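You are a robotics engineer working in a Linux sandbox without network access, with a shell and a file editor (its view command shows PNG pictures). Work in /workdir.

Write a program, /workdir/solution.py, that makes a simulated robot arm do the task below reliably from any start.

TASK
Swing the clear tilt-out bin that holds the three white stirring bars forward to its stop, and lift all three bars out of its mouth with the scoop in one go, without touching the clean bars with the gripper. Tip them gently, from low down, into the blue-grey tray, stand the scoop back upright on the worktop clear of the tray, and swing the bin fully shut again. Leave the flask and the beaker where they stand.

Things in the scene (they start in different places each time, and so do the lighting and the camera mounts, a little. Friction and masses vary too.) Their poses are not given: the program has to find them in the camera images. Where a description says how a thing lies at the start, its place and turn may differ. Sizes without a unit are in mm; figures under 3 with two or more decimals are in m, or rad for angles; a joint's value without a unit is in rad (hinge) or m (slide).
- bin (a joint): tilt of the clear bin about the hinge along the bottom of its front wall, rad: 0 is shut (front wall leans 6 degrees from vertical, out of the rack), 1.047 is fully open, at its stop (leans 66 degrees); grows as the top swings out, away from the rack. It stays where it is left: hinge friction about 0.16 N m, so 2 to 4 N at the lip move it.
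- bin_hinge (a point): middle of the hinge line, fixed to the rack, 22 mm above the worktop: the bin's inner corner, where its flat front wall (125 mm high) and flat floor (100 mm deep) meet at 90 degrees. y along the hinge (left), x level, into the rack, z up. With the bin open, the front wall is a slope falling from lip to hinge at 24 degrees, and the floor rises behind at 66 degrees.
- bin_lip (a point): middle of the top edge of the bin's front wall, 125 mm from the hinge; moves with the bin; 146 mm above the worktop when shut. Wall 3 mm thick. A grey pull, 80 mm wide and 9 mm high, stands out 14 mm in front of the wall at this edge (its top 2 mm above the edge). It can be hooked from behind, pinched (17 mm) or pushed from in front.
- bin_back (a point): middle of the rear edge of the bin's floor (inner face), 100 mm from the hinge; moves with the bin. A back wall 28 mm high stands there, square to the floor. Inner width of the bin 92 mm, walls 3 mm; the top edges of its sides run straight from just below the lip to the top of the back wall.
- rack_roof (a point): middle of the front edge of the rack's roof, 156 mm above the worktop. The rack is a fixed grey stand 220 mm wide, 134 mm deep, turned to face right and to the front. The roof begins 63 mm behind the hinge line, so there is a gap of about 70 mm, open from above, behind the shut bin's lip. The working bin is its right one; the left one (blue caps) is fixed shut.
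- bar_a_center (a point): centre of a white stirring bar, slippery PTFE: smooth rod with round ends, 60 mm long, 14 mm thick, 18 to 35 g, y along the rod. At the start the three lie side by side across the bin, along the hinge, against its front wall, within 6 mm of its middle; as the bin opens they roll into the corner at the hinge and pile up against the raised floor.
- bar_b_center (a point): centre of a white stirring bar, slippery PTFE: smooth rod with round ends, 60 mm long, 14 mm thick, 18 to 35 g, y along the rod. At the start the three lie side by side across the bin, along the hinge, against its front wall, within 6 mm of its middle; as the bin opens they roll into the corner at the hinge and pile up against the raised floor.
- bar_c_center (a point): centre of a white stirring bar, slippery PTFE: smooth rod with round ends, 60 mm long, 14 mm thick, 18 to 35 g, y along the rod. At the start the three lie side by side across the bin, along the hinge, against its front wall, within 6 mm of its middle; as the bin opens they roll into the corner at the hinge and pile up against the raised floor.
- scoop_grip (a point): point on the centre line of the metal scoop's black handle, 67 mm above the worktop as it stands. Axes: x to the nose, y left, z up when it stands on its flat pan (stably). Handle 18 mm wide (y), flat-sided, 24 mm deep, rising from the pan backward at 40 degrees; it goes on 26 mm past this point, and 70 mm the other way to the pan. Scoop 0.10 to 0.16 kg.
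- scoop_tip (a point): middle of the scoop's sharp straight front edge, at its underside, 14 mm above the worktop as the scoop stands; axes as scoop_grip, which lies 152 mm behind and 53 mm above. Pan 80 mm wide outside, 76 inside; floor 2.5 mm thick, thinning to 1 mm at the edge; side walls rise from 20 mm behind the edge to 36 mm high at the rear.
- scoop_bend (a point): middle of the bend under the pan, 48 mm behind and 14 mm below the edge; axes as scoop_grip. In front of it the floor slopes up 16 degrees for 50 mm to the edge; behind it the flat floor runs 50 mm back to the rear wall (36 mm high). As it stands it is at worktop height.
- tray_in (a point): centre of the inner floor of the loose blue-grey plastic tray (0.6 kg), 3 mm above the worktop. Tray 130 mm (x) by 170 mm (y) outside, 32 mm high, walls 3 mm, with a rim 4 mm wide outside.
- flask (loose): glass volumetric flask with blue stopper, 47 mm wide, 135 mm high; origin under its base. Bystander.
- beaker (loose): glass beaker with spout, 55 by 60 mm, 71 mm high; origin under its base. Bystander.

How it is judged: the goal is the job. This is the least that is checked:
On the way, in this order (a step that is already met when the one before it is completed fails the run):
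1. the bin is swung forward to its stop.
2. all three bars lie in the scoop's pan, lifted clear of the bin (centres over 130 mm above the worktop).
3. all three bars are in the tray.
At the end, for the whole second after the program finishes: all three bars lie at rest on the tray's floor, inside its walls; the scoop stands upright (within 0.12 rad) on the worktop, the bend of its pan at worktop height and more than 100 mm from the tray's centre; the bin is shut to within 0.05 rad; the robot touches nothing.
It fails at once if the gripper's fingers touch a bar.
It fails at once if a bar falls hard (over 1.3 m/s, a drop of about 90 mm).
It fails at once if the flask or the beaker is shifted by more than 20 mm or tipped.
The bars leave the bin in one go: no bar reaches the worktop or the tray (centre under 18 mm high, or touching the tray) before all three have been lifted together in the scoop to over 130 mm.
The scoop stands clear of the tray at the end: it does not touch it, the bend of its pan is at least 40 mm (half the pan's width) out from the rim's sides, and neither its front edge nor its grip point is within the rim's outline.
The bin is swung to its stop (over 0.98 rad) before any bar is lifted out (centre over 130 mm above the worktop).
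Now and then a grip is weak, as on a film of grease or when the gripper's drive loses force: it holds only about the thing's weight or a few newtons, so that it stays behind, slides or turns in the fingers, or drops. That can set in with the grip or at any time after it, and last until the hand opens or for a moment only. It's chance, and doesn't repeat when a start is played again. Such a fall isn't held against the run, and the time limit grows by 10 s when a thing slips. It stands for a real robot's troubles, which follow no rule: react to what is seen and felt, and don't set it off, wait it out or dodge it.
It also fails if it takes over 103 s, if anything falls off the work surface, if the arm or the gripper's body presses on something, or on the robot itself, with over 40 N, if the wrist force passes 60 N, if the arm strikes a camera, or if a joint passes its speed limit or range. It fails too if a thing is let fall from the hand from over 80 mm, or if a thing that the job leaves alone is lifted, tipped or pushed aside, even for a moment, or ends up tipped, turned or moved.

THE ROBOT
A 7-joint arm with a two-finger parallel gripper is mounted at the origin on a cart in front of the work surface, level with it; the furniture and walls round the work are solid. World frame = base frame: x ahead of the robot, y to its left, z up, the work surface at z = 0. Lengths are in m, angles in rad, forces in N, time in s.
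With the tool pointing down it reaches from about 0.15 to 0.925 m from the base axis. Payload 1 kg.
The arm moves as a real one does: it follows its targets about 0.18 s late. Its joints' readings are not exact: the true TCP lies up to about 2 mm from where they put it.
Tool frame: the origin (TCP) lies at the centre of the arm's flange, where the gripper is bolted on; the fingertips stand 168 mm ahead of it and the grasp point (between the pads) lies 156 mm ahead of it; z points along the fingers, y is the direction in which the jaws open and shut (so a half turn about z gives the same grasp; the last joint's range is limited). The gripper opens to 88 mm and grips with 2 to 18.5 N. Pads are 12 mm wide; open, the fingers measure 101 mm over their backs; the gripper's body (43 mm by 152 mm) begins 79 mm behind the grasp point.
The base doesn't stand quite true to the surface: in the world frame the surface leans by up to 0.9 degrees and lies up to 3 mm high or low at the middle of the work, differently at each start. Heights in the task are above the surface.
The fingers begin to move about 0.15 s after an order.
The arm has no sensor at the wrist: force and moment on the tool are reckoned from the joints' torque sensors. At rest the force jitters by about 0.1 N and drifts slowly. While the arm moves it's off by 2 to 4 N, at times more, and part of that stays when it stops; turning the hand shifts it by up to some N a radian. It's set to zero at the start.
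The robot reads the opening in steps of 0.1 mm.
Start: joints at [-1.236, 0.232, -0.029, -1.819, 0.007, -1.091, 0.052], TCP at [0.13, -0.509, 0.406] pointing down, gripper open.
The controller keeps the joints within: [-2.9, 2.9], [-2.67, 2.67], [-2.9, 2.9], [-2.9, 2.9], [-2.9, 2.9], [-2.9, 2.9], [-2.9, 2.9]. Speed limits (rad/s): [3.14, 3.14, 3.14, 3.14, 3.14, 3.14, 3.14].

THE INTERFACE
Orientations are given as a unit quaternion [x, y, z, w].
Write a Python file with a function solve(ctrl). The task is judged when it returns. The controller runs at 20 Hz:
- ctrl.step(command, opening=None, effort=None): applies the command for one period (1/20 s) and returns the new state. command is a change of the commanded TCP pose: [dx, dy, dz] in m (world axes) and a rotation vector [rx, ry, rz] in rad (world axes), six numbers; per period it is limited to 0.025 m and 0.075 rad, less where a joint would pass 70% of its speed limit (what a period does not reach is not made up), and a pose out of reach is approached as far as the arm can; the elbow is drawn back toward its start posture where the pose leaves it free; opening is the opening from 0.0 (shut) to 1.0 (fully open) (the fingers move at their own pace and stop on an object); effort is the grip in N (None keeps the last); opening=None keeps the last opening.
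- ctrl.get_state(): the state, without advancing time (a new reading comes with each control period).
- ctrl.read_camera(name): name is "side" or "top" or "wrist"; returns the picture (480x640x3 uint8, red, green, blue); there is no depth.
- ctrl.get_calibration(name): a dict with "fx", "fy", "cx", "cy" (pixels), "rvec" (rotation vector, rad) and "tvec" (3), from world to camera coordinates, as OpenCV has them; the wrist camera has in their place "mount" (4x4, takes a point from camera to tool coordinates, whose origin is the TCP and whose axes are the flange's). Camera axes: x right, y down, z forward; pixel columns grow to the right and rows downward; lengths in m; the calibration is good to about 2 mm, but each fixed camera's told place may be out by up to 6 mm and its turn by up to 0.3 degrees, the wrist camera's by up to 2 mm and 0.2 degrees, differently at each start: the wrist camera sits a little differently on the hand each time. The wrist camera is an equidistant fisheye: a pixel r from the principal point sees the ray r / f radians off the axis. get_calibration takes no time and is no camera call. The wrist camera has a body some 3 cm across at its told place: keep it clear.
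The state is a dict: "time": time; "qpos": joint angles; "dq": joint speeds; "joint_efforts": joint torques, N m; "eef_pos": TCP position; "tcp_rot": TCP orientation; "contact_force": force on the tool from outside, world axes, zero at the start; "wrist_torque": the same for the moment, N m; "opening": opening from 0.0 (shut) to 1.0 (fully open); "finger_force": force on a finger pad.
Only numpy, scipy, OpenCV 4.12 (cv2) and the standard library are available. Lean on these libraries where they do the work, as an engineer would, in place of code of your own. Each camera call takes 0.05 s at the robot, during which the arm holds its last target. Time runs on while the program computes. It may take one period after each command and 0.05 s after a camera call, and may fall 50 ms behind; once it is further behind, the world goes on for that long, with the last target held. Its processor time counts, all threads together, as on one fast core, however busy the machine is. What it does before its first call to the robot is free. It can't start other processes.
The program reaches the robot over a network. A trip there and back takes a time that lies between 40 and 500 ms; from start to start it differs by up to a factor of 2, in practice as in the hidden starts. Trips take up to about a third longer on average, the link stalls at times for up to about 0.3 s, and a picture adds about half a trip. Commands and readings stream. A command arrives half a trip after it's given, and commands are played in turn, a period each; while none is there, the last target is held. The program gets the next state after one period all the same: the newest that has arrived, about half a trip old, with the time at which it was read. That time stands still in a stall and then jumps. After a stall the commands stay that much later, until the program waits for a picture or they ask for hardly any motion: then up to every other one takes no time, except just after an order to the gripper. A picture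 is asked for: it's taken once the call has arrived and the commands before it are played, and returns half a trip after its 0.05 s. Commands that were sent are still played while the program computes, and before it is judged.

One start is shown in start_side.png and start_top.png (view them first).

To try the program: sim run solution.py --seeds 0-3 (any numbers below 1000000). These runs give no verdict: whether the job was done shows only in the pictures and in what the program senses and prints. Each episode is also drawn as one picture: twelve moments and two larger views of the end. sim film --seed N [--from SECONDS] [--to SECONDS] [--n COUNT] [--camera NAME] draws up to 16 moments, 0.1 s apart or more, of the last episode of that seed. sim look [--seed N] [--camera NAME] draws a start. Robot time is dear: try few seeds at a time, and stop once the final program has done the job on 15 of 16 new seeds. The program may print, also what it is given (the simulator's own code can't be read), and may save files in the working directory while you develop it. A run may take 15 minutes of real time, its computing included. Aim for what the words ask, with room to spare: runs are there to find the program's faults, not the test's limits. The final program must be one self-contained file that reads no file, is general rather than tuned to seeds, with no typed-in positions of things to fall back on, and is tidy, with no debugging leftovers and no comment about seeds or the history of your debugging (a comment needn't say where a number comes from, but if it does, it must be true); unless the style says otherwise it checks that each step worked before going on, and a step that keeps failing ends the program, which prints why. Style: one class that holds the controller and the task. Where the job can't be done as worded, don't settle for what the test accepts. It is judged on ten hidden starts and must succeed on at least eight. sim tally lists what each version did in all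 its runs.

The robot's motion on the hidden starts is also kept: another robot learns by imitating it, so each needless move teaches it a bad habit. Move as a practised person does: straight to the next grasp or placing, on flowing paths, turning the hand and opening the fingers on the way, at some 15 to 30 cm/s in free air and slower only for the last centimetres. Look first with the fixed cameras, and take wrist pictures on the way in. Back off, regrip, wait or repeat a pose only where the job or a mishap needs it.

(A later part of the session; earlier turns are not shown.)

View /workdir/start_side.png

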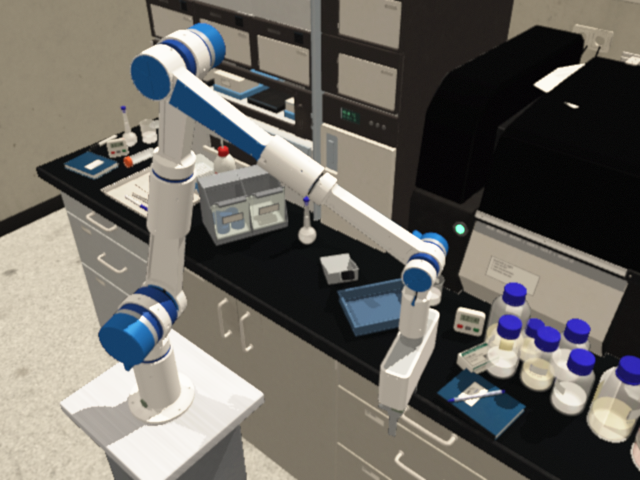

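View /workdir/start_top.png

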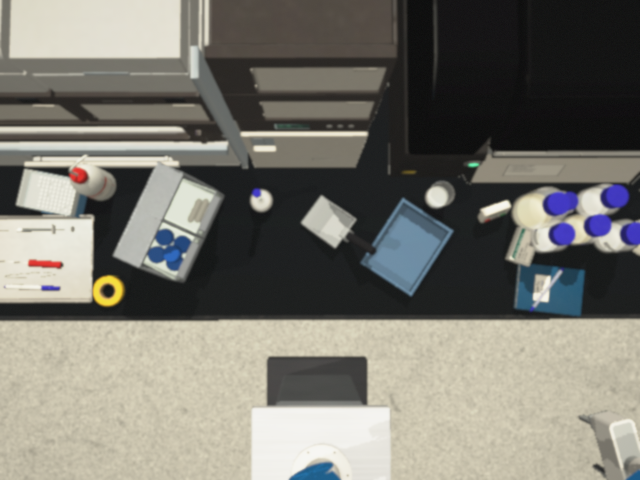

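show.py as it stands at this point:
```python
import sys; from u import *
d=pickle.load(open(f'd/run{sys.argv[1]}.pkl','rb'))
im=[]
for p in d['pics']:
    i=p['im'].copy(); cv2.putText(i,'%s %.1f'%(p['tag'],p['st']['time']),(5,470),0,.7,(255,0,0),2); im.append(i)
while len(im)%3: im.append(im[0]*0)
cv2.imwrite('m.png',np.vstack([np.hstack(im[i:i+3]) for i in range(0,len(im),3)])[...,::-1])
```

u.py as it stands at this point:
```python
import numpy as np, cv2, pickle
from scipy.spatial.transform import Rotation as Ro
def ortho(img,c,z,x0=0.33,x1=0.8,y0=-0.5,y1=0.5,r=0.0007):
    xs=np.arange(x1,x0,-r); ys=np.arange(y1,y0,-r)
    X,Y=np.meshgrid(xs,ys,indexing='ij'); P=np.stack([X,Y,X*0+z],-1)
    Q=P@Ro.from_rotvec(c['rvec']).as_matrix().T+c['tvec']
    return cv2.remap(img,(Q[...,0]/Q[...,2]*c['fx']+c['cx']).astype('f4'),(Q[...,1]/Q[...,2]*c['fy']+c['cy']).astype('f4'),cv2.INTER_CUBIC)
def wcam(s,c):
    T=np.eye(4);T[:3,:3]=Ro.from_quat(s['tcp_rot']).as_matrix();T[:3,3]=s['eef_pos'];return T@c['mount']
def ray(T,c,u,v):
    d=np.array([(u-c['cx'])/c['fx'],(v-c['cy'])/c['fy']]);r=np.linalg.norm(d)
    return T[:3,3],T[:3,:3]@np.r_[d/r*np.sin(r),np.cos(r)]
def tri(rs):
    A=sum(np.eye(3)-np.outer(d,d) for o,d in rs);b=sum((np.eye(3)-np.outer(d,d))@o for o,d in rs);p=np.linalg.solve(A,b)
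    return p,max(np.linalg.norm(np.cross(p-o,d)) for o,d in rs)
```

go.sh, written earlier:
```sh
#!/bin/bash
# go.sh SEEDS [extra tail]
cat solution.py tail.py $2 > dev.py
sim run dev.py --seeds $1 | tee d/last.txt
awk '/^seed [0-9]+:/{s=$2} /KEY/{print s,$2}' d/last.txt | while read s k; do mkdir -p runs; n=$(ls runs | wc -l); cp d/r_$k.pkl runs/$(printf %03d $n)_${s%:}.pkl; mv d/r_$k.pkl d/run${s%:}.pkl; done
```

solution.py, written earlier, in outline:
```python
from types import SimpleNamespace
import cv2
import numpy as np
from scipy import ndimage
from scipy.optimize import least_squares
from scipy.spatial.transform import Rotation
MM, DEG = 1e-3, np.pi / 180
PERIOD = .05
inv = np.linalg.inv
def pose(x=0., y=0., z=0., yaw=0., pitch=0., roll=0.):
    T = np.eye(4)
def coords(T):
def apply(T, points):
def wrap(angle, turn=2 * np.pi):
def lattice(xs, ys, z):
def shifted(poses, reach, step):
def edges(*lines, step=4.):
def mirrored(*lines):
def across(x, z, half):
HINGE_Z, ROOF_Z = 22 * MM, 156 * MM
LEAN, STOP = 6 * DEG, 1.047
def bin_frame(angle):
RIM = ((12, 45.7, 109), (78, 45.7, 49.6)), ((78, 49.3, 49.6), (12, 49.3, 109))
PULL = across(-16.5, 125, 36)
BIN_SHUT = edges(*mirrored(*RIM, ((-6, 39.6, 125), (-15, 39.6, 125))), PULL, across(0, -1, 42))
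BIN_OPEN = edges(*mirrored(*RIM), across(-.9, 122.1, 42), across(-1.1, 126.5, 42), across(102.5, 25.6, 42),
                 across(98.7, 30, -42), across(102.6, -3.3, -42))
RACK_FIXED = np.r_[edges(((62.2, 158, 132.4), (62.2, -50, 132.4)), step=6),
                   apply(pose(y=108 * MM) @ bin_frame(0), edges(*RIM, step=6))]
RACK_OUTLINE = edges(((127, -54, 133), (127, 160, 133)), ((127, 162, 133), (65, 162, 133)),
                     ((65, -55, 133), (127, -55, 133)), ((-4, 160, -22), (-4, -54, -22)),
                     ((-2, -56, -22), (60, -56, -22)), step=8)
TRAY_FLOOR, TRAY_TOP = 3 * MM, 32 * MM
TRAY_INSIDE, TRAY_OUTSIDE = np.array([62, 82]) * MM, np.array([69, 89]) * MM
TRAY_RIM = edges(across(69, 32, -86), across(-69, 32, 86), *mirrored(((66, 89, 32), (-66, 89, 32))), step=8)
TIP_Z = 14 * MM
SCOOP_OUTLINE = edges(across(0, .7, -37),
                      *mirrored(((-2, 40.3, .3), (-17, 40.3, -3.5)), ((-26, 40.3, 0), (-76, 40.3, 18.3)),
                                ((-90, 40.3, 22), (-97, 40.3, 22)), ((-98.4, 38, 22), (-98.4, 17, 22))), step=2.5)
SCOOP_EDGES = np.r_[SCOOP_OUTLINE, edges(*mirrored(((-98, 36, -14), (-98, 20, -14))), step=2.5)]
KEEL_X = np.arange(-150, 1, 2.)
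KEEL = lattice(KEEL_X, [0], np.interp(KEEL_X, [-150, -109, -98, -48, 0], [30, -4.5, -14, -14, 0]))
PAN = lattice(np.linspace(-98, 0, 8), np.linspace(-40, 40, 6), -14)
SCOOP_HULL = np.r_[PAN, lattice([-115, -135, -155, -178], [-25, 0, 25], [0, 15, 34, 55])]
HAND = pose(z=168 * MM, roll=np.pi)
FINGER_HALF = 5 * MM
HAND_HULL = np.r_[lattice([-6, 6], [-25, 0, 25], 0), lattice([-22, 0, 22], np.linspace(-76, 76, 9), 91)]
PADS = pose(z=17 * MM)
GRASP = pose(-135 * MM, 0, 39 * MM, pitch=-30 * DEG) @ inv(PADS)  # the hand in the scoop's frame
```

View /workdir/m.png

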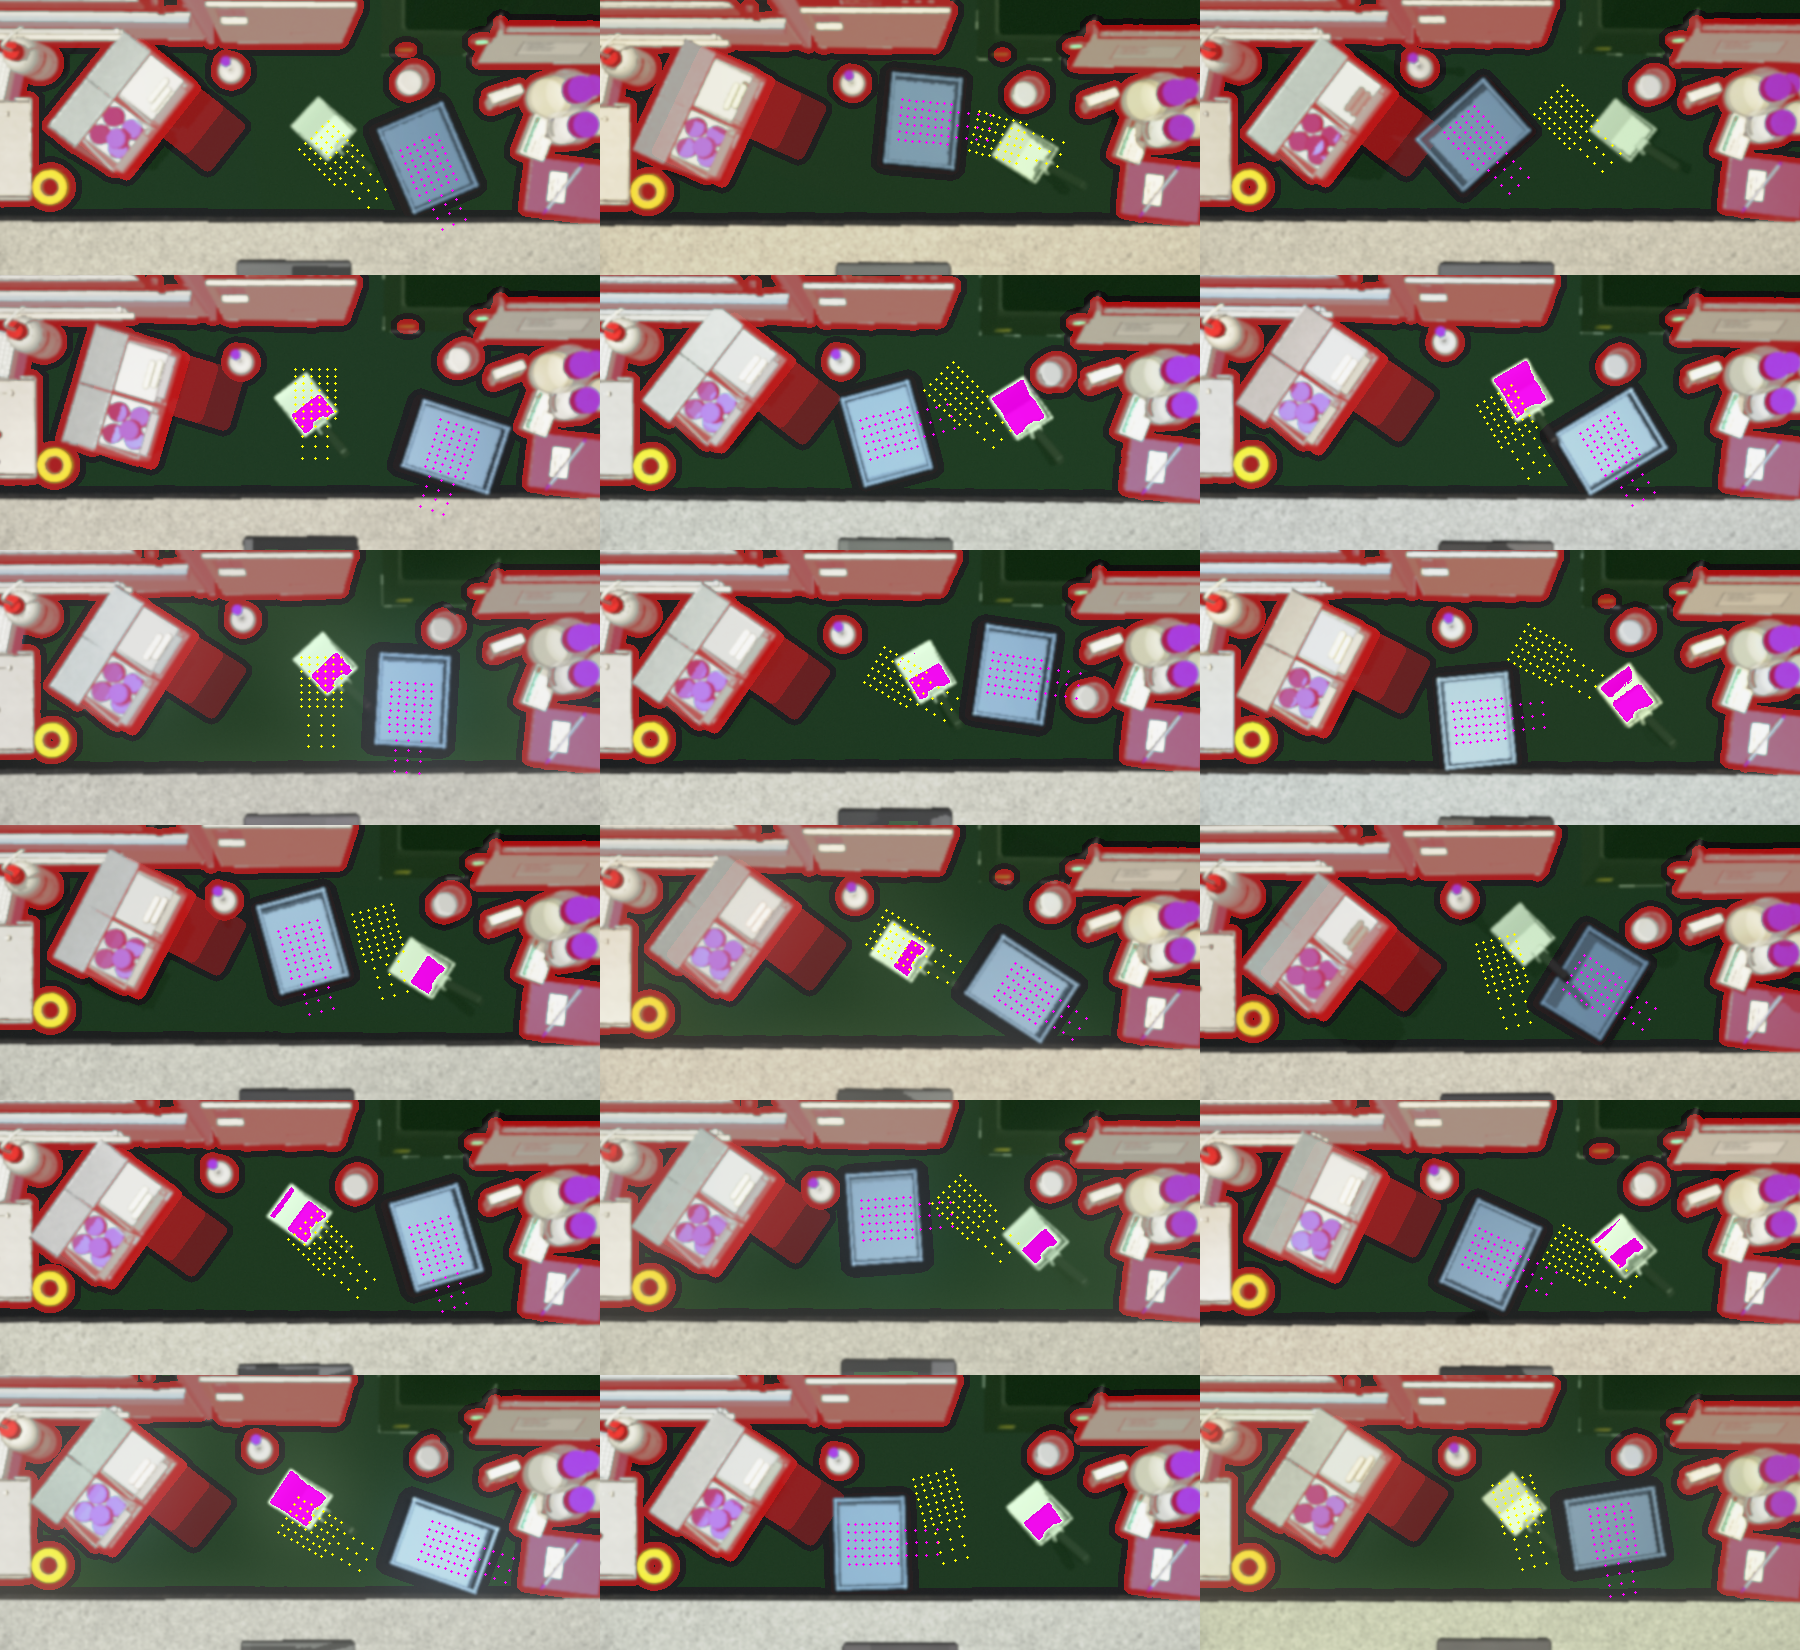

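```bash
cd /workdir; ./go.sh 0; python3 show.py 0
```

View /workdir/m.png

```text
seed 0: ran (37.15 s, 0.32 s of it while the program computed)
  peaks (forces smoothed over 0.04 s; joint_speed as a share of its limit): {'wrist_N': 10.12, 'joint_speed': 0.64}
  printed:
    rack [-0.001  -0.0043  0.0072  0.0148  0.0009  0.0068] 0.9948979591836735
    bin [-3.0000e-01  6.0000e-01 -3.0000e-01 -9.0000e-01 -5.0000e-01  3.0000e-01
      1.0413e+03] 0.7403100775193798
    scoop [-0.0039 -0.0006  0.0056  0.0078 -0.0014 -0.0003] 1.0
    held [-0.8 -1.5 -0.8  9.   7.6  0.1] 0.9745762711864406
    held [ 0.1 -0.1 -0.2 -1.3 -0.9  1.5] 0.9745762711864406
    held [-0.2 -0.3 -0.1 -4.9 71.1 -1.9] 0.8898305084745762
    held [-0.1  0.1 -0.6  1.  13.2 -0.4] 0.847457627118644
    stood [-0.0001 -0.0019  0.0002 -0.0008 -0.0033  0.0034] 1.0
    bin [ 0.  -0.4  0.   0.8 -0.5 -1.3  4.5] 0.9948979591836735
    DONE
    KEY 0.023912
seed 0 drawn, picture: /workdir/pics/film_23_0.png
1 run
```

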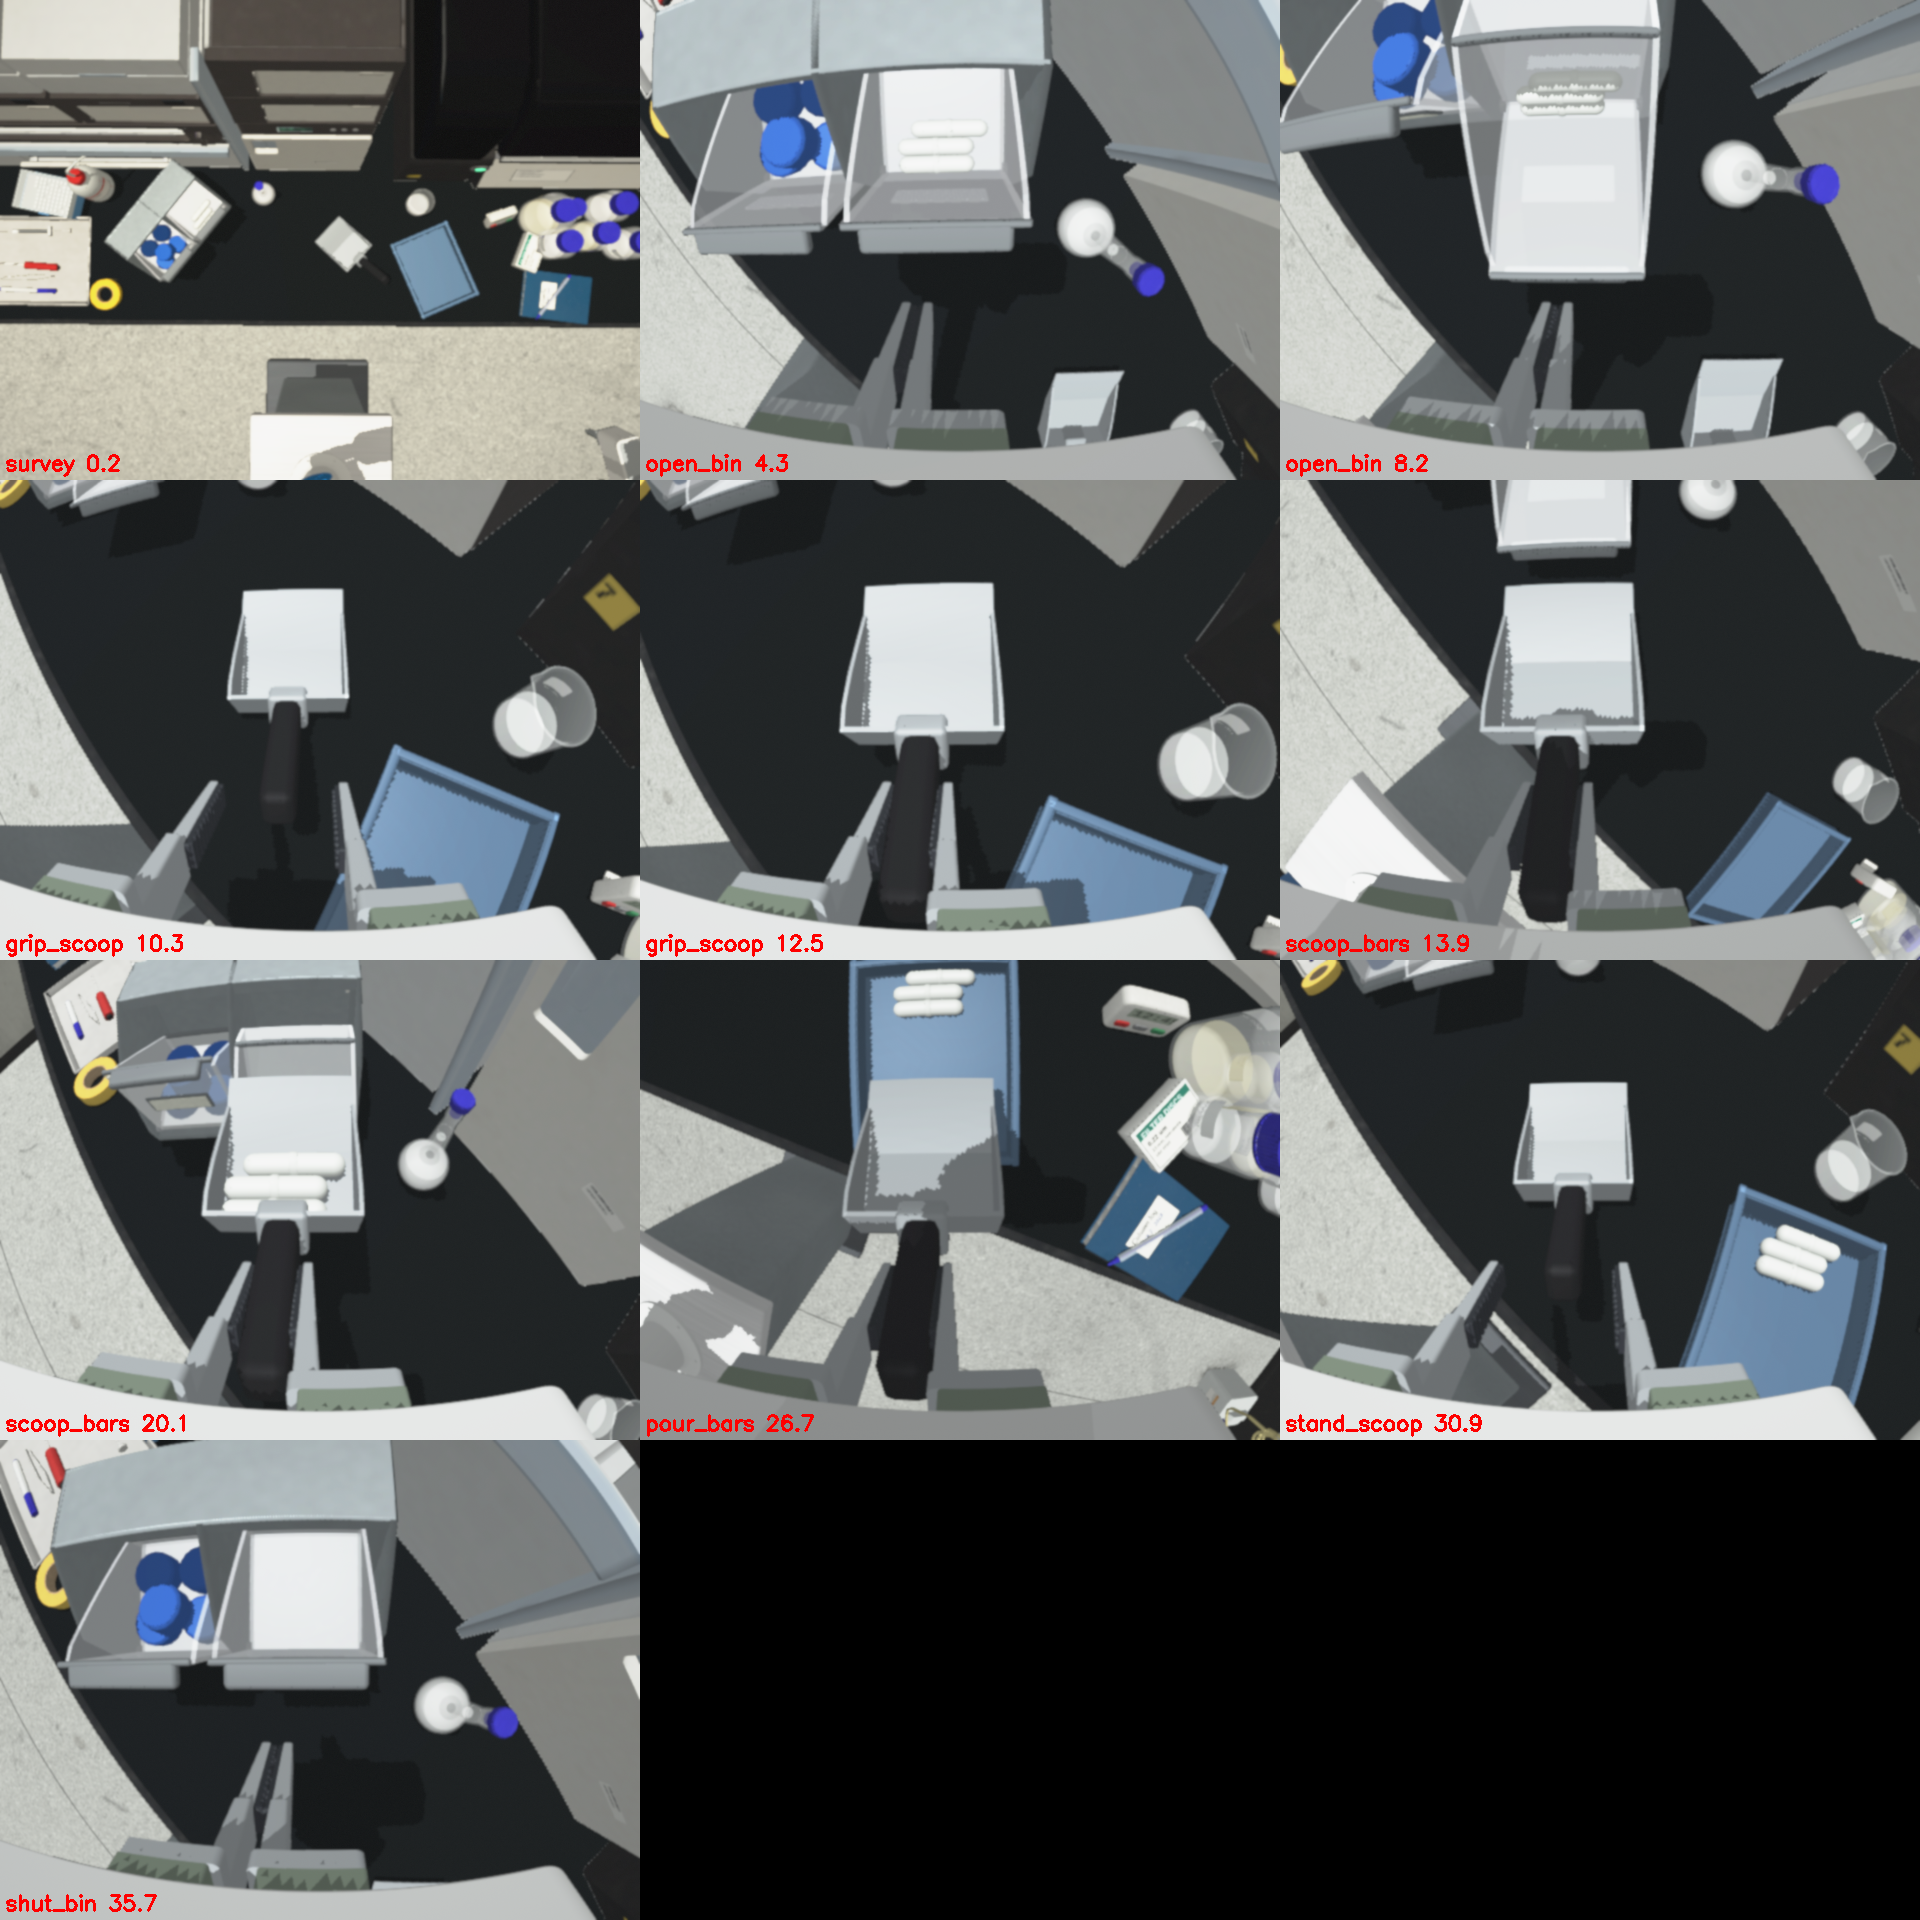

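```bash
cd /workdir; sim film --seed 0 --from 15.3 --to 20 --n 16 --camera wrist; cat > lg.py <<'E'
import sys; from u import *; from solution import *
np.set_printoptions(suppress=True,precision=1,linewidth=170)
d=pickle.load(open(f'd/run{sys.argv[1]}.pkl','rb')); tag=sys.argv[2]; k=int(sys.argv[3]) if len(sys.argv)>3 else 2
P=[p for p in d['pics'] if p['tag']==tag][-1]['job']; K=P['rack']; H=P['held'] if P['held'] is not None else HAND
for s,T,t in [x for x in d['log'] if x[2]==tag][::k]:
    M=pose(*s['eef_pos']);M[:3,:3]=Ro.from_quat(s['tcp_rot']).as_matrix()
    c=coords(inv(K)@M@H); b=apply(inv(bin_frame(STOP)),c[:3])
    print('%.2f'%s['time'],'vyu',b*1000,'z %.0f'%((M@H)[2,3]*1000),c[3:]/DEG,'F',K[:3,:3].T@s['contact_force'],round(s['opening'],3),round(s['finger_force'],1),'dq',abs(s['dq']).max().round(2),s['qpos'][4:])
E
python3 lg.py 0 scoop_bars; python3 -c "
from u import *
d=pickle.load(open('d/run0.pkl','rb'))
m=max(d['log'],key=lambda x:abs(x[0]['dq']).max());print(m[2],m[0]['time'],m[0]['dq'],m[0]['qpos'])"
```

```text
picture: /workdir/pics/part_0_0.png
12.56 vyu [ -69.9 -149.3  204.3] z 47 [-4.1  0.2 -0.6] F [-10.2   0.4  -5.5] 0.202 18.5 dq 0.02 [ 0.8 -0.6 -2. ]
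12.65 vyu [ -69.8 -149.2  204.4] z 47 [-4.1  0.2 -0.5] F [-9.9  0.3 -5.5] 0.202 18.5 dq 0.01 [ 0.8 -0.6 -2. ]
12.77 vyu [ -69.7 -149.2  204.5] z 48 [-4.1  0.2 -0.5] F [-9.4  0.4 -5.5] 0.202 18.5 dq 0.04 [ 0.8 -0.6 -2. ]
12.85 vyu [ -69.3 -148.5  204.4] z 48 [-4.1  0.5 -0.5] F [-10.5   0.1  -5.1] 0.202 18.5 dq 0.24 [ 0.8 -0.6 -2. ]
12.96 vyu [ -66.1 -144.5  203.5] z 50 [-4.1  1.6 -0.4] F [-11.9  -0.6  -5.2] 0.202 18.5 dq 0.74 [ 0.8 -0.6 -1.9]
13.05 vyu [ -60.7 -135.   201.3] z 55 [-3.8  3.7 -0.2] F [-11.   -0.4  -5. ] 0.202 18.5 dq 1.34 [ 0.7 -0.6 -1.8]
13.16 vyu [ -48.9 -115.5  196.2] z 63 [-3.1  7.5  0.1] F [-10.9   0.6  -4.4] 0.202 18.5 dq 1.84 [ 0.6 -0.6 -1.6]
13.26 vyu [-36.4 -92.6 190.6] z 73 [-2.2 11.6  0.5] F [-13.1   0.5  -4.7] 0.202 18.5 dq 2.01 [ 0.5 -0.7 -1.4]
13.36 vyu [-22.2 -69.9 184.8] z 83 [-1.4 16.1  0.7] F [-12.3   0.   -3. ] 0.202 18.5 dq 1.95 [ 0.3 -0.7 -1.2]
13.47 vyu [ -7.2 -46.8 179.7] z 95 [-0.8 21.   0.9] F [-13.4   0.7  -3.2] 0.202 18.5 dq 1.68 [ 0.2 -0.8 -1. ]
13.54 vyu [  2.8 -32.  176.2] z 103 [-0.3 24.2  0.9] F [-11.    0.3  -3.6] 0.202 18.5 dq 1.37 [ 0.1 -0.9 -0.9]
13.93 vyu [ 23.6  -2.  170. ] z 120 [-0.1 31.3  0.2] F [-12.8   1.7  -1.6] 0.202 18.5 dq 0.08 [-0.  -1.  -0.7]
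14.04 vyu [ 23.8  -1.7 170.3] z 120 [-0.1 31.5  0.1] F [-12.3   2.1  -1.7] 0.202 18.5 dq 0.02 [-0.  -1.  -0.7]
14.14 vyu [ 24.2  -1.6 170.2] z 120 [-0.2 31.6  0.1] F [-12.2   2.1  -1.9] 0.202 18.5 dq 0.04 [-0.  -1.  -0.7]
14.24 vyu [ 24.5  -1.6 168.5] z 120 [-0.2 32.   0. ] F [-13.6   1.4  -1.1] 0.202 18.5 dq 0.2 [-0.  -1.  -0.7]
14.34 vyu [ 23.3  -2.3 162.1] z 116 [-0.3 33.4  0. ] F [-13.6   0.1  -1.9] 0.202 18.5 dq 0.41 [-0.  -1.  -0.6]
14.44 vyu [ 22.1  -2.3 149.5] z 110 [-0.2 35.6  0.1] F [-12.9   0.2  -2.1] 0.202 18.5 dq 0.51 [-0.1 -1.1 -0.6]
14.54 vyu [ 20.5  -2.1 134.2] z 102 [-0.1 38.2  0.1] F [-13.8   1.9  -2.4] 0.202 18.5 dq 0.5 [-0.1 -1.1 -0.5]
14.63 vyu [ 18.8  -2.  119.8] z 95 [-0.  40.5  0.1] F [-12.2   0.6  -1.5] 0.202 18.5 dq 0.44 [-0.1 -1.1 -0.5]
14.74 vyu [ 15.9  -1.7 104.6] z 86 [ 0.  42.3  0.1] F [-12.4  -0.1  -0.4] 0.202 18.5 dq 0.32 [-0.1 -1.2 -0.5]
14.83 vyu [12.4 -1.2 94.6] z 79 [ 0.1 43.1  0. ] F [-13.1  -0.3   0.2] 0.202 18.5 dq 0.23 [-0.2 -1.2 -0.4]
14.93 vyu [ 8.3  0.1 85.2] z 71 [ 0.2 43.5  0.1] F [-11.6   0.8  -0.8] 0.202 18.5 dq 0.19 [-0.2 -1.2 -0.4]
15.03 vyu [ 4.7 -0.2 76.7] z 64 [ 0.1 43.6  0.1] F [-13.2   0.4   0.1] 0.202 18.5 dq 0.17 [-0.2 -1.2 -0.4]
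15.12 vyu [ 2.2 -0.6 69.8] z 59 [ 0.  43.7  0. ] F [-13.3   2.1   0.1] 0.202 18.5 dq 0.14 [-0.2 -1.2 -0.4]
15.23 vyu [ 0.6 -1.1 62.5] z 55 [-0.  43.7 -0. ] F [-12.2   0.1   0.9] 0.202 18.5 dq 0.12 [-0.2 -1.2 -0.4]
15.32 vyu [ 0.3 -1.5 56.5] z 52 [-0.1 43.6 -0.1] F [-12.4   0.8   1.3] 0.202 18.5 dq 0.11 [-0.2 -1.1 -0.4]
15.44 vyu [-0.1 -1.7 49.3] z 49 [-0.1 43.6 -0.1] F [-12.9   0.9   1.2] 0.202 18.5 dq 0.11 [-0.2 -1.1 -0.4]
15.54 vyu [-0.5 -1.6 43.3] z 46 [-0.1 43.6 -0.1] F [-13.5   0.    1.6] 0.202 18.5 dq 0.11 [-0.2 -1.1 -0.4]
15.64 vyu [-0.8 -1.4 37.3] z 43 [-0.1 43.6 -0.1] F [-10.1  -0.9   1.2] 0.202 18.5 dq 0.11 [-0.2 -1.1 -0.4]
15.74 vyu [-1.1 -1.4 31.4] z 41 [-0.1 43.6 -0.1] F [-11.6   0.3   2.8] 0.202 18.5 dq 0.11 [-0.2 -1.1 -0.4]
15.84 vyu [-1.3 -1.3 25.6] z 38 [-0.  43.6 -0. ] F [-13.5   1.7   3. ] 0.202 18.5 dq 0.1 [-0.2 -1.1 -0.4]
15.94 vyu [-1.5 -1.3 20.5] z 36 [-0.  43.6 -0. ] F [-10.7   1.3   2.4] 0.202 18.5 dq 0.08 [-0.2 -1.1 -0.4]
16.03 vyu [-1.6 -1.2 16.5] z 34 [-0.  43.6 -0. ] F [-11.6   0.2   2.9] 0.202 18.5 dq 0.07 [-0.2 -1.1 -0.4]
16.14 vyu [-1.7 -1.3 12.7] z 33 [-0.1 43.6 -0. ] F [-12.7   1.2   2.7] 0.202 18.5 dq 0.07 [-0.1 -1.1 -0.4]
16.23 vyu [-1.8 -1.4 10. ] z 31 [-0.  43.7 -0. ] F [-13.4   1.1   5.6] 0.202 18.5 dq 0.06 [-0.1 -1.1 -0.4]
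16.32 vyu [-1.8 -1.5  6.7] z 30 [-0.1 43.7 -0. ] F [-14.    2.    4.4] 0.202 18.5 dq 0.06 [-0.1 -1.1 -0.4]
16.40 vyu [-1.8 -1.4  4.1] z 29 [-0.1 43.7 -0. ] F [-13.8   1.2   3.1] 0.202 18.5 dq 0.06 [-0.1 -1.1 -0.4]
16.54 vyu [-1.9 -1.2  1.2] z 28 [-0.  43.7 -0. ] F [-11.5  -0.2   2.9] 0.202 18.5 dq 0.03 [-0.1 -1.1 -0.4]
16.64 vyu [-1.8 -1.4  1. ] z 28 [-0.1 43.7 -0. ] F [-12.7   0.9   4.4] 0.202 18.5 dq 0.03 [-0.1 -1.1 -0.4]
16.73 vyu [-1.8 -1.3  0.9] z 28 [-0.1 43.7 -0. ] F [-12.6   0.6   3.8] 0.202 18.5 dq 0.03 [-0.1 -1.1 -0.4]
16.84 vyu [-1.4 -1.5  0.6] z 28 [-0.  43.5  0. ] F [-14.    0.8   5.6] 0.202 18.5 dq 0.07 [-0.1 -1.1 -0.4]
16.94 vyu [ 0.2 -1.1 -0.3] z 29 [ 0.  42.8  0. ] F [-14.2  -1.5  -0.6] 0.202 18.5 dq 0.2 [-0.1 -1.1 -0.4]
17.03 vyu [ 2.   0.8 -0.6] z 31 [ 0.2 41.6  0.2] F [-13.2   0.5   0.3] 0.202 18.5 dq 0.29 [-0.1 -1.1 -0.4]
17.13 vyu [ 5.7  1.3 -0.6] z 34 [ 0.3 39.8  0.3] F [-13.9   0.6  -0.7] 0.202 18.5 dq 0.38 [-0.1 -1.1 -0.4]
17.23 vyu [ 9.2  1.3 -0.5] z 37 [ 0.2 37.7  0.3] F [-14.1   0.3  -1.3] 0.202 18.5 dq 0.42 [-0.1 -1.  -0.4]
17.33 vyu [13.2  1.5 -1.4] z 40 [ 0.3 35.3  0.2] F [-12.6   0.   -2.7] 0.202 18.5 dq 0.47 [-0.1 -1.  -0.5]
17.44 vyu [16.8  1.6 -1.6] z 44 [ 0.3 32.9  0.2] F [-14.3   0.1  -2.5] 0.202 18.5 dq 0.45 [-0.  -0.9 -0.5]
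17.54 vyu [19.9  1.1 -1.4] z 47 [ 0.2 30.6  0.2] F [-12.7   0.9  -4. ] 0.202 18.5 dq 0.45 [-0.  -0.9 -0.5]
17.64 vyu [23.   0.1 -0.9] z 50 [ 0.1 28.3  0.2] F [-13.1   0.3  -4.5] 0.202 18.5 dq 0.44 [ 0.  -0.9 -0.5]
17.74 vyu [26.2 -0.2 -0.7] z 53 [ 0.  26.   0.2] F [-12.3   2.9  -2.7] 0.202 18.5 dq 0.44 [ 0.  -0.8 -0.6]
17.83 vyu [29.5 -0.1 -0.9] z 56 [ 0.1 23.9  0.2] F [-11.4   1.5  -3.2] 0.202 18.5 dq 0.43 [ 0.1 -0.8 -0.6]
17.93 vyu [32.4 -0.  -0.8] z 58 [ 0.1 21.8  0.2] F [-12.2  -0.3  -3.2] 0.202 18.5 dq 0.43 [ 0.1 -0.7 -0.6]
18.03 vyu [35.8  0.  -0.7] z 61 [ 0.1 19.4  0.2] F [-11.7  -0.5  -2. ] 0.202 18.5 dq 0.46 [ 0.1 -0.7 -0.7]
18.14 vyu [39.1  0.1 -0.6] z 64 [ 0.  16.9  0.2] F [-12.2   0.3  -3.9] 0.202 18.5 dq 0.52 [ 0.2 -0.6 -0.7]
18.24 vyu [42.1  0.1 -0.5] z 67 [ 0.  14.7  0.3] F [-15.    1.6  -4. ] 0.202 18.5 dq 0.58 [ 0.2 -0.6 -0.8]
18.34 vyu [45.   0.2 -0.3] z 70 [ 0.  12.4  0.3] F [-15.2  -0.7  -4.7] 0.202 18.5 dq 0.65 [ 0.3 -0.6 -0.9]
18.43 vyu [47.6  0.2 -0.3] z 72 [ 0.  10.3  0.3] F [-14.7   0.1  -2.4] 0.202 18.5 dq 0.73 [ 0.4 -0.5 -0.9]
18.53 vyu [50.8  0.2 -0.3] z 75 [0.  8.  0.3] F [-13.9   0.2  -2.2] 0.202 18.5 dq 0.81 [ 0.4 -0.5 -1. ]
18.63 vyu [54.1  0.2 -0.1] z 78 [-0.   5.8  0.3] F [-12.5   1.4  -6.2] 0.202 18.5 dq 0.84 [ 0.5 -0.5 -1.1]
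18.74 vyu [59.   0.4  1.8] z 84 [0.  3.6 0.3] F [-11.6   1.6  -6.1] 0.202 18.5 dq 0.77 [ 0.6 -0.4 -1.2]
18.82 vyu [62.2  0.2  6.6] z 88 [0.  2.3 0.3] F [-11.    1.4  -6.1] 0.202 18.5 dq 0.7 [ 0.6 -0.4 -1.2]
18.94 vyu [67.1 -0.7 16. ] z 97 [-0.1  0.8  0.2] F [-10.7  -0.2  -6.8] 0.202 18.5 dq 0.65 [ 0.7 -0.4 -1.3]
19.04 vyu [71.3 -1.  24.8] z 104 [-0.1 -0.4  0.1] F [-10.8  -1.2  -6. ] 0.202 18.5 dq 0.63 [ 0.8 -0.4 -1.4]
19.14 vyu [75.3 -1.  34.1] z 112 [-0.1 -1.5  0.1] F [-10.7   0.8  -6.6] 0.202 18.5 dq 0.54 [ 0.8 -0.5 -1.4]
19.23 vyu [79.9  0.4 42.5] z 119 [ 0.  -2.3  0.2] F [-10.3   1.3  -6.4] 0.202 18.5 dq 0.31 [ 0.8 -0.5 -1.5]
19.34 vyu [87.3  0.5 54.8] z 131 [ 0.  -2.9  0.2] F [-11.9   1.   -7.6] 0.202 18.5 dq 0.32 [ 0.8 -0.5 -1.5]
19.44 vyu [95.8  0.1 67.6] z 144 [ 0.  -3.1  0.1] F [-10.8  -0.3  -6.9] 0.202 18.5 dq 0.36 [ 0.8 -0.5 -1.5]
19.54 vyu [103.1   0.9  80.8] z 156 [ 0.1 -3.2  0.1] F [-9.   0.1 -5.8] 0.202 18.5 dq 0.35 [ 0.8 -0.6 -1.5]
19.64 vyu [110.    0.   92.3] z 167 [-0.  -3.2  0.1] F [-10.7   1.4  -5.2] 0.202 18.5 dq 0.26 [ 0.8 -0.6 -1.5]
19.74 vyu [114.9  -1.1  99.1] z 174 [-0.1 -3.3  0. ] F [-10.6   0.8  -5.8] 0.202 18.5 dq 0.13 [ 0.8 -0.6 -1.5]
19.84 vyu [116.9  -1.2 101.7] z 177 [-0.1 -3.3  0. ] F [-10.9   0.8  -6.5] 0.202 18.5 dq 0.1 [ 0.8 -0.6 -1.5]
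scoop_bars 13.2583 [ 1.11526438 -0.47968606 -0.17860088  0.07219941 -1.41238646 -0.40505544
  2.00958888] [-0.27599661  0.22170663  0.05685381 -2.15388505  0.46083403 -0.67632732
 -1.42917193]
```

View /workdir/pics/part_0_0.png

```bash
cd /workdir; ./go.sh 1-4
```

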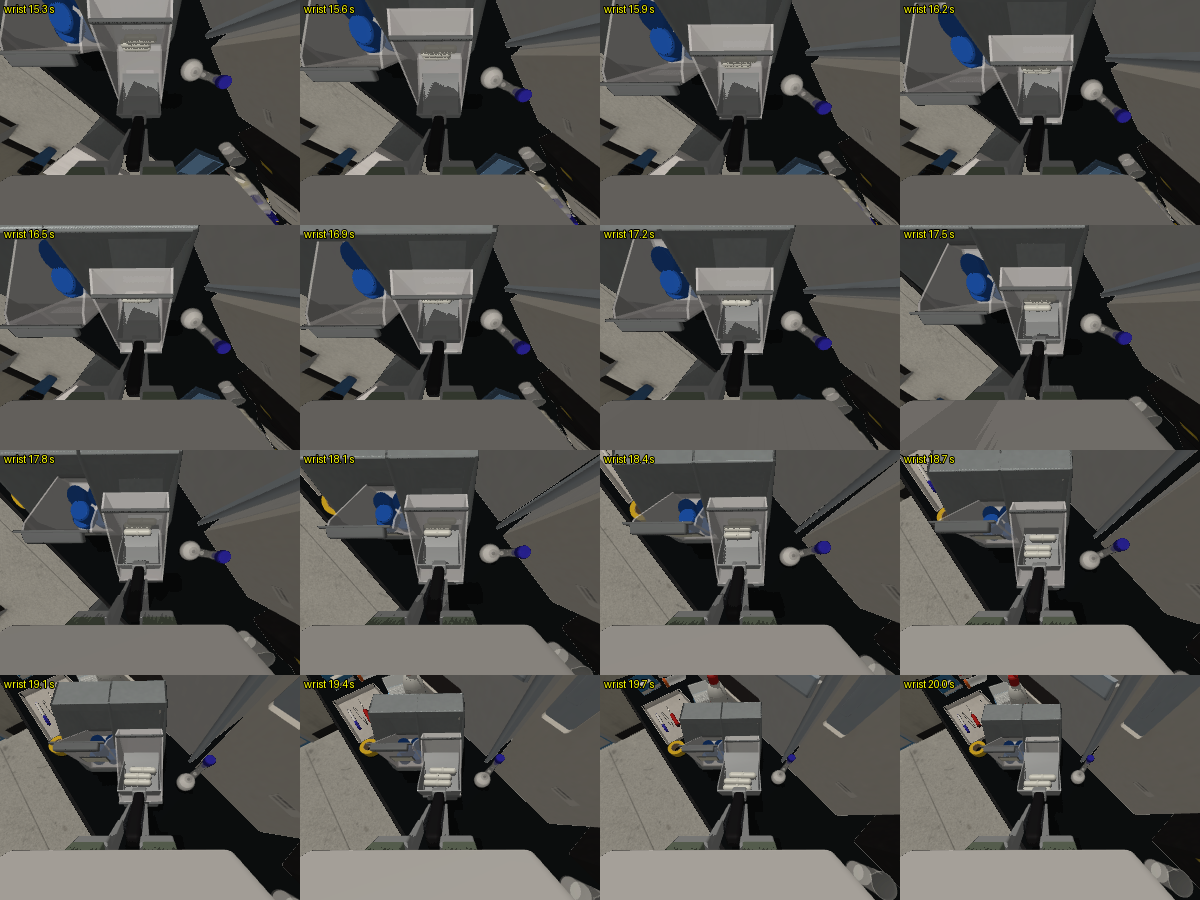

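```text
seed 1: ran (36.29 s, 0.12 s of it while the program computed)
  peaks (forces smoothed over 0.04 s; joint_speed as a share of its limit): {'wrist_N': 8.63, 'joint_speed': 0.34}
  printed:
    rack [ 0.0069 -0.0063  0.001   0.0128  0.0075  0.0086] 0.9285714285714286
    bin [-8.0000e-01  4.0000e-01  3.0000e-01 -2.5000e+00  4.0000e-01  4.0000e-01
      1.0466e+03] 0.7170542635658915
    scoop [-0.0053 -0.0047  0.0024 -0.0012  0.0065  0.0009] 1.0
    held [ 0.1  0.3 -0.  -0.8 10.2 -0.1] 0.9915254237288136
    held [ 0.1  0.   0.  -0.5  0.6  0.1] 0.9152542372881356
    held [-0.2 -0.1 -0.2 -0.2 23.3 -1.4] 0.864406779661017
    held [ 0.3  0.1  0.   1.7  9.9 -0.3] 0.8813559322033898
    stood [ 0.0005 -0.0003  0.0001 -0.0003  0.0067  0.0036] 1.0
    bin [-2.7 -0.7 -0.8 -0.8  7.1 -0.2 -0.1] 0.9948979591836735
    DONE
    KEY 0.017267
seed 2: ran (38.61 s, 0.19 s of it while the program computed)
  peaks (forces smoothed over 0.04 s; joint_speed as a share of its limit): {'wrist_N': 13.86, 'joint_speed': 0.67}
  printed:
    rack [ 0.0003 -0.0062  0.0035  0.0111 -0.006   0.0015] 0.9642857142857143
    bin [-8.0000e-01  0.0000e+00  1.0000e-01 -1.8000e+00 -4.0000e-01 -1.0000e-01
      1.0492e+03] 0.7674418604651163
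    scoop [-0.0065 -0.0004 -0.0003 -0.0123 -0.0041  0.    ] 1.0
    held [-0.9 -1.1 -1.7 14.4  9.2  0. ] 0.9745762711864406
    held [-0.2 -0.1 -0.7  1.6 -4.6  1.9] 0.9745762711864406
    held [ -0.   -0.4  -0.  -14.4  27.5  -2.7] 0.923728813559322
    held [ 0.1 -0.  -0.1  0.6  8.  -0. ] 0.9915254237288136
    stood [-0.0021  0.0067 -0.0013 -0.0029 -0.0096 -0.0007] 0.6440677966101694
    bin [ 0.2  0.1  0.1  1.   0.9 -1.3  1.3] 1.0
    DONE
    KEY 0.029065
seed 3: ran (46.58 s, 0.23 s of it while the program computed)
  peaks (forces smoothed over 0.04 s; joint_speed as a share of its limit): {'wrist_N': 7.49, 'joint_speed': 0.67}
  printed:
    rack [ 0.0051  0.0054  0.0022  0.0021 -0.0006 -0.0093] 0.9693877551020408
    bin [-4.0000e-01 -1.0000e-01  0.0000e+00 -7.0000e-01 -3.0000e-01 -7.0000e-01
      1.0337e+03] 0.689922480620155
    scoop [-0.0065 -0.0038  0.0022  0.0044 -0.0075 -0.0021] 1.0
    held [ 0.2 -1.1 -1.8 13.1  3.7 -1. ] 0.9745762711864406
    held [ 0.2 -0.1 -0.2  1.6  0.5 -0.3] 0.940677966101695
    held [-0.2  0.  -0.  -7.3 24.7 -1.2] 0.8728813559322034
    held [-0.   0.  -0.7 -1.7 11.2 -0.3] 0.7627118644067796
    stood [-0.0011  0.0004  0.0002  0.0004 -0.0114  0.0005] 1.0
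    bin [-0.3  0.1  0.2 -0.2  1.4 -2.6 69.8] 0.9897959183673469
    bin [-0.3  0.2  0.2 -0.1  1.5 -2.4 52.4] 0.9846938775510204
    bin [-0.3  0.1  0.2 -0.5  1.6 -2.7 30.5] 0.9846938775510204
    Stopped: the bin does not shut
    KEY 0.018905
seed 4: ran (36.63 s, 0.12 s of it while the program computed)
  peaks (forces smoothed over 0.04 s; joint_speed as a share of its limit): {'wrist_N': 10.18, 'joint_speed': 0.36}
  printed:
    rack [ 0.0082 -0.0005  0.002   0.02    0.0107  0.0044] 0.9948979591836735
    bin [-8.0000e-01 -1.0000e-01  0.0000e+00 -1.4000e+00 -1.0000e-01  0.0000e+00
      1.0469e+03] 0.7286821705426356
    scoop [-0.002  -0.004   0.0046  0.0097  0.0055 -0.0013] 1.0
    held [-0.1 -0.9 -0.3  8.2 13.   0.4] 0.9745762711864406
    held [ 0.1 -0.  -0.   1.2 -0.4  0.2] 0.9067796610169492
    held [-0.1 -0.1  0.1 -4.   0.7 -1.6] 0.8898305084745762
    held [ 0.   0.  -0.3  0.1  4.4 -0.3] 0.8559322033898306
    stood [0.0005 0.0004 0.0006 0.0026 0.0079 0.0027] 1.0
    bin [-0.1 -0.7  0.1 -0.   1.9 -0.7  0.1] 0.9948979591836735
    DONE
    KEY 0.021001
seed 1 drawn, picture: /workdir/pics/film_27_1.png
seed 2 drawn, picture: /workdir/pics/film_27_2.png
seed 3 drawn, picture: /workdir/pics/film_27_3.png
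seed 4 drawn, picture: /workdir/pics/film_27_4.png
4 run
```

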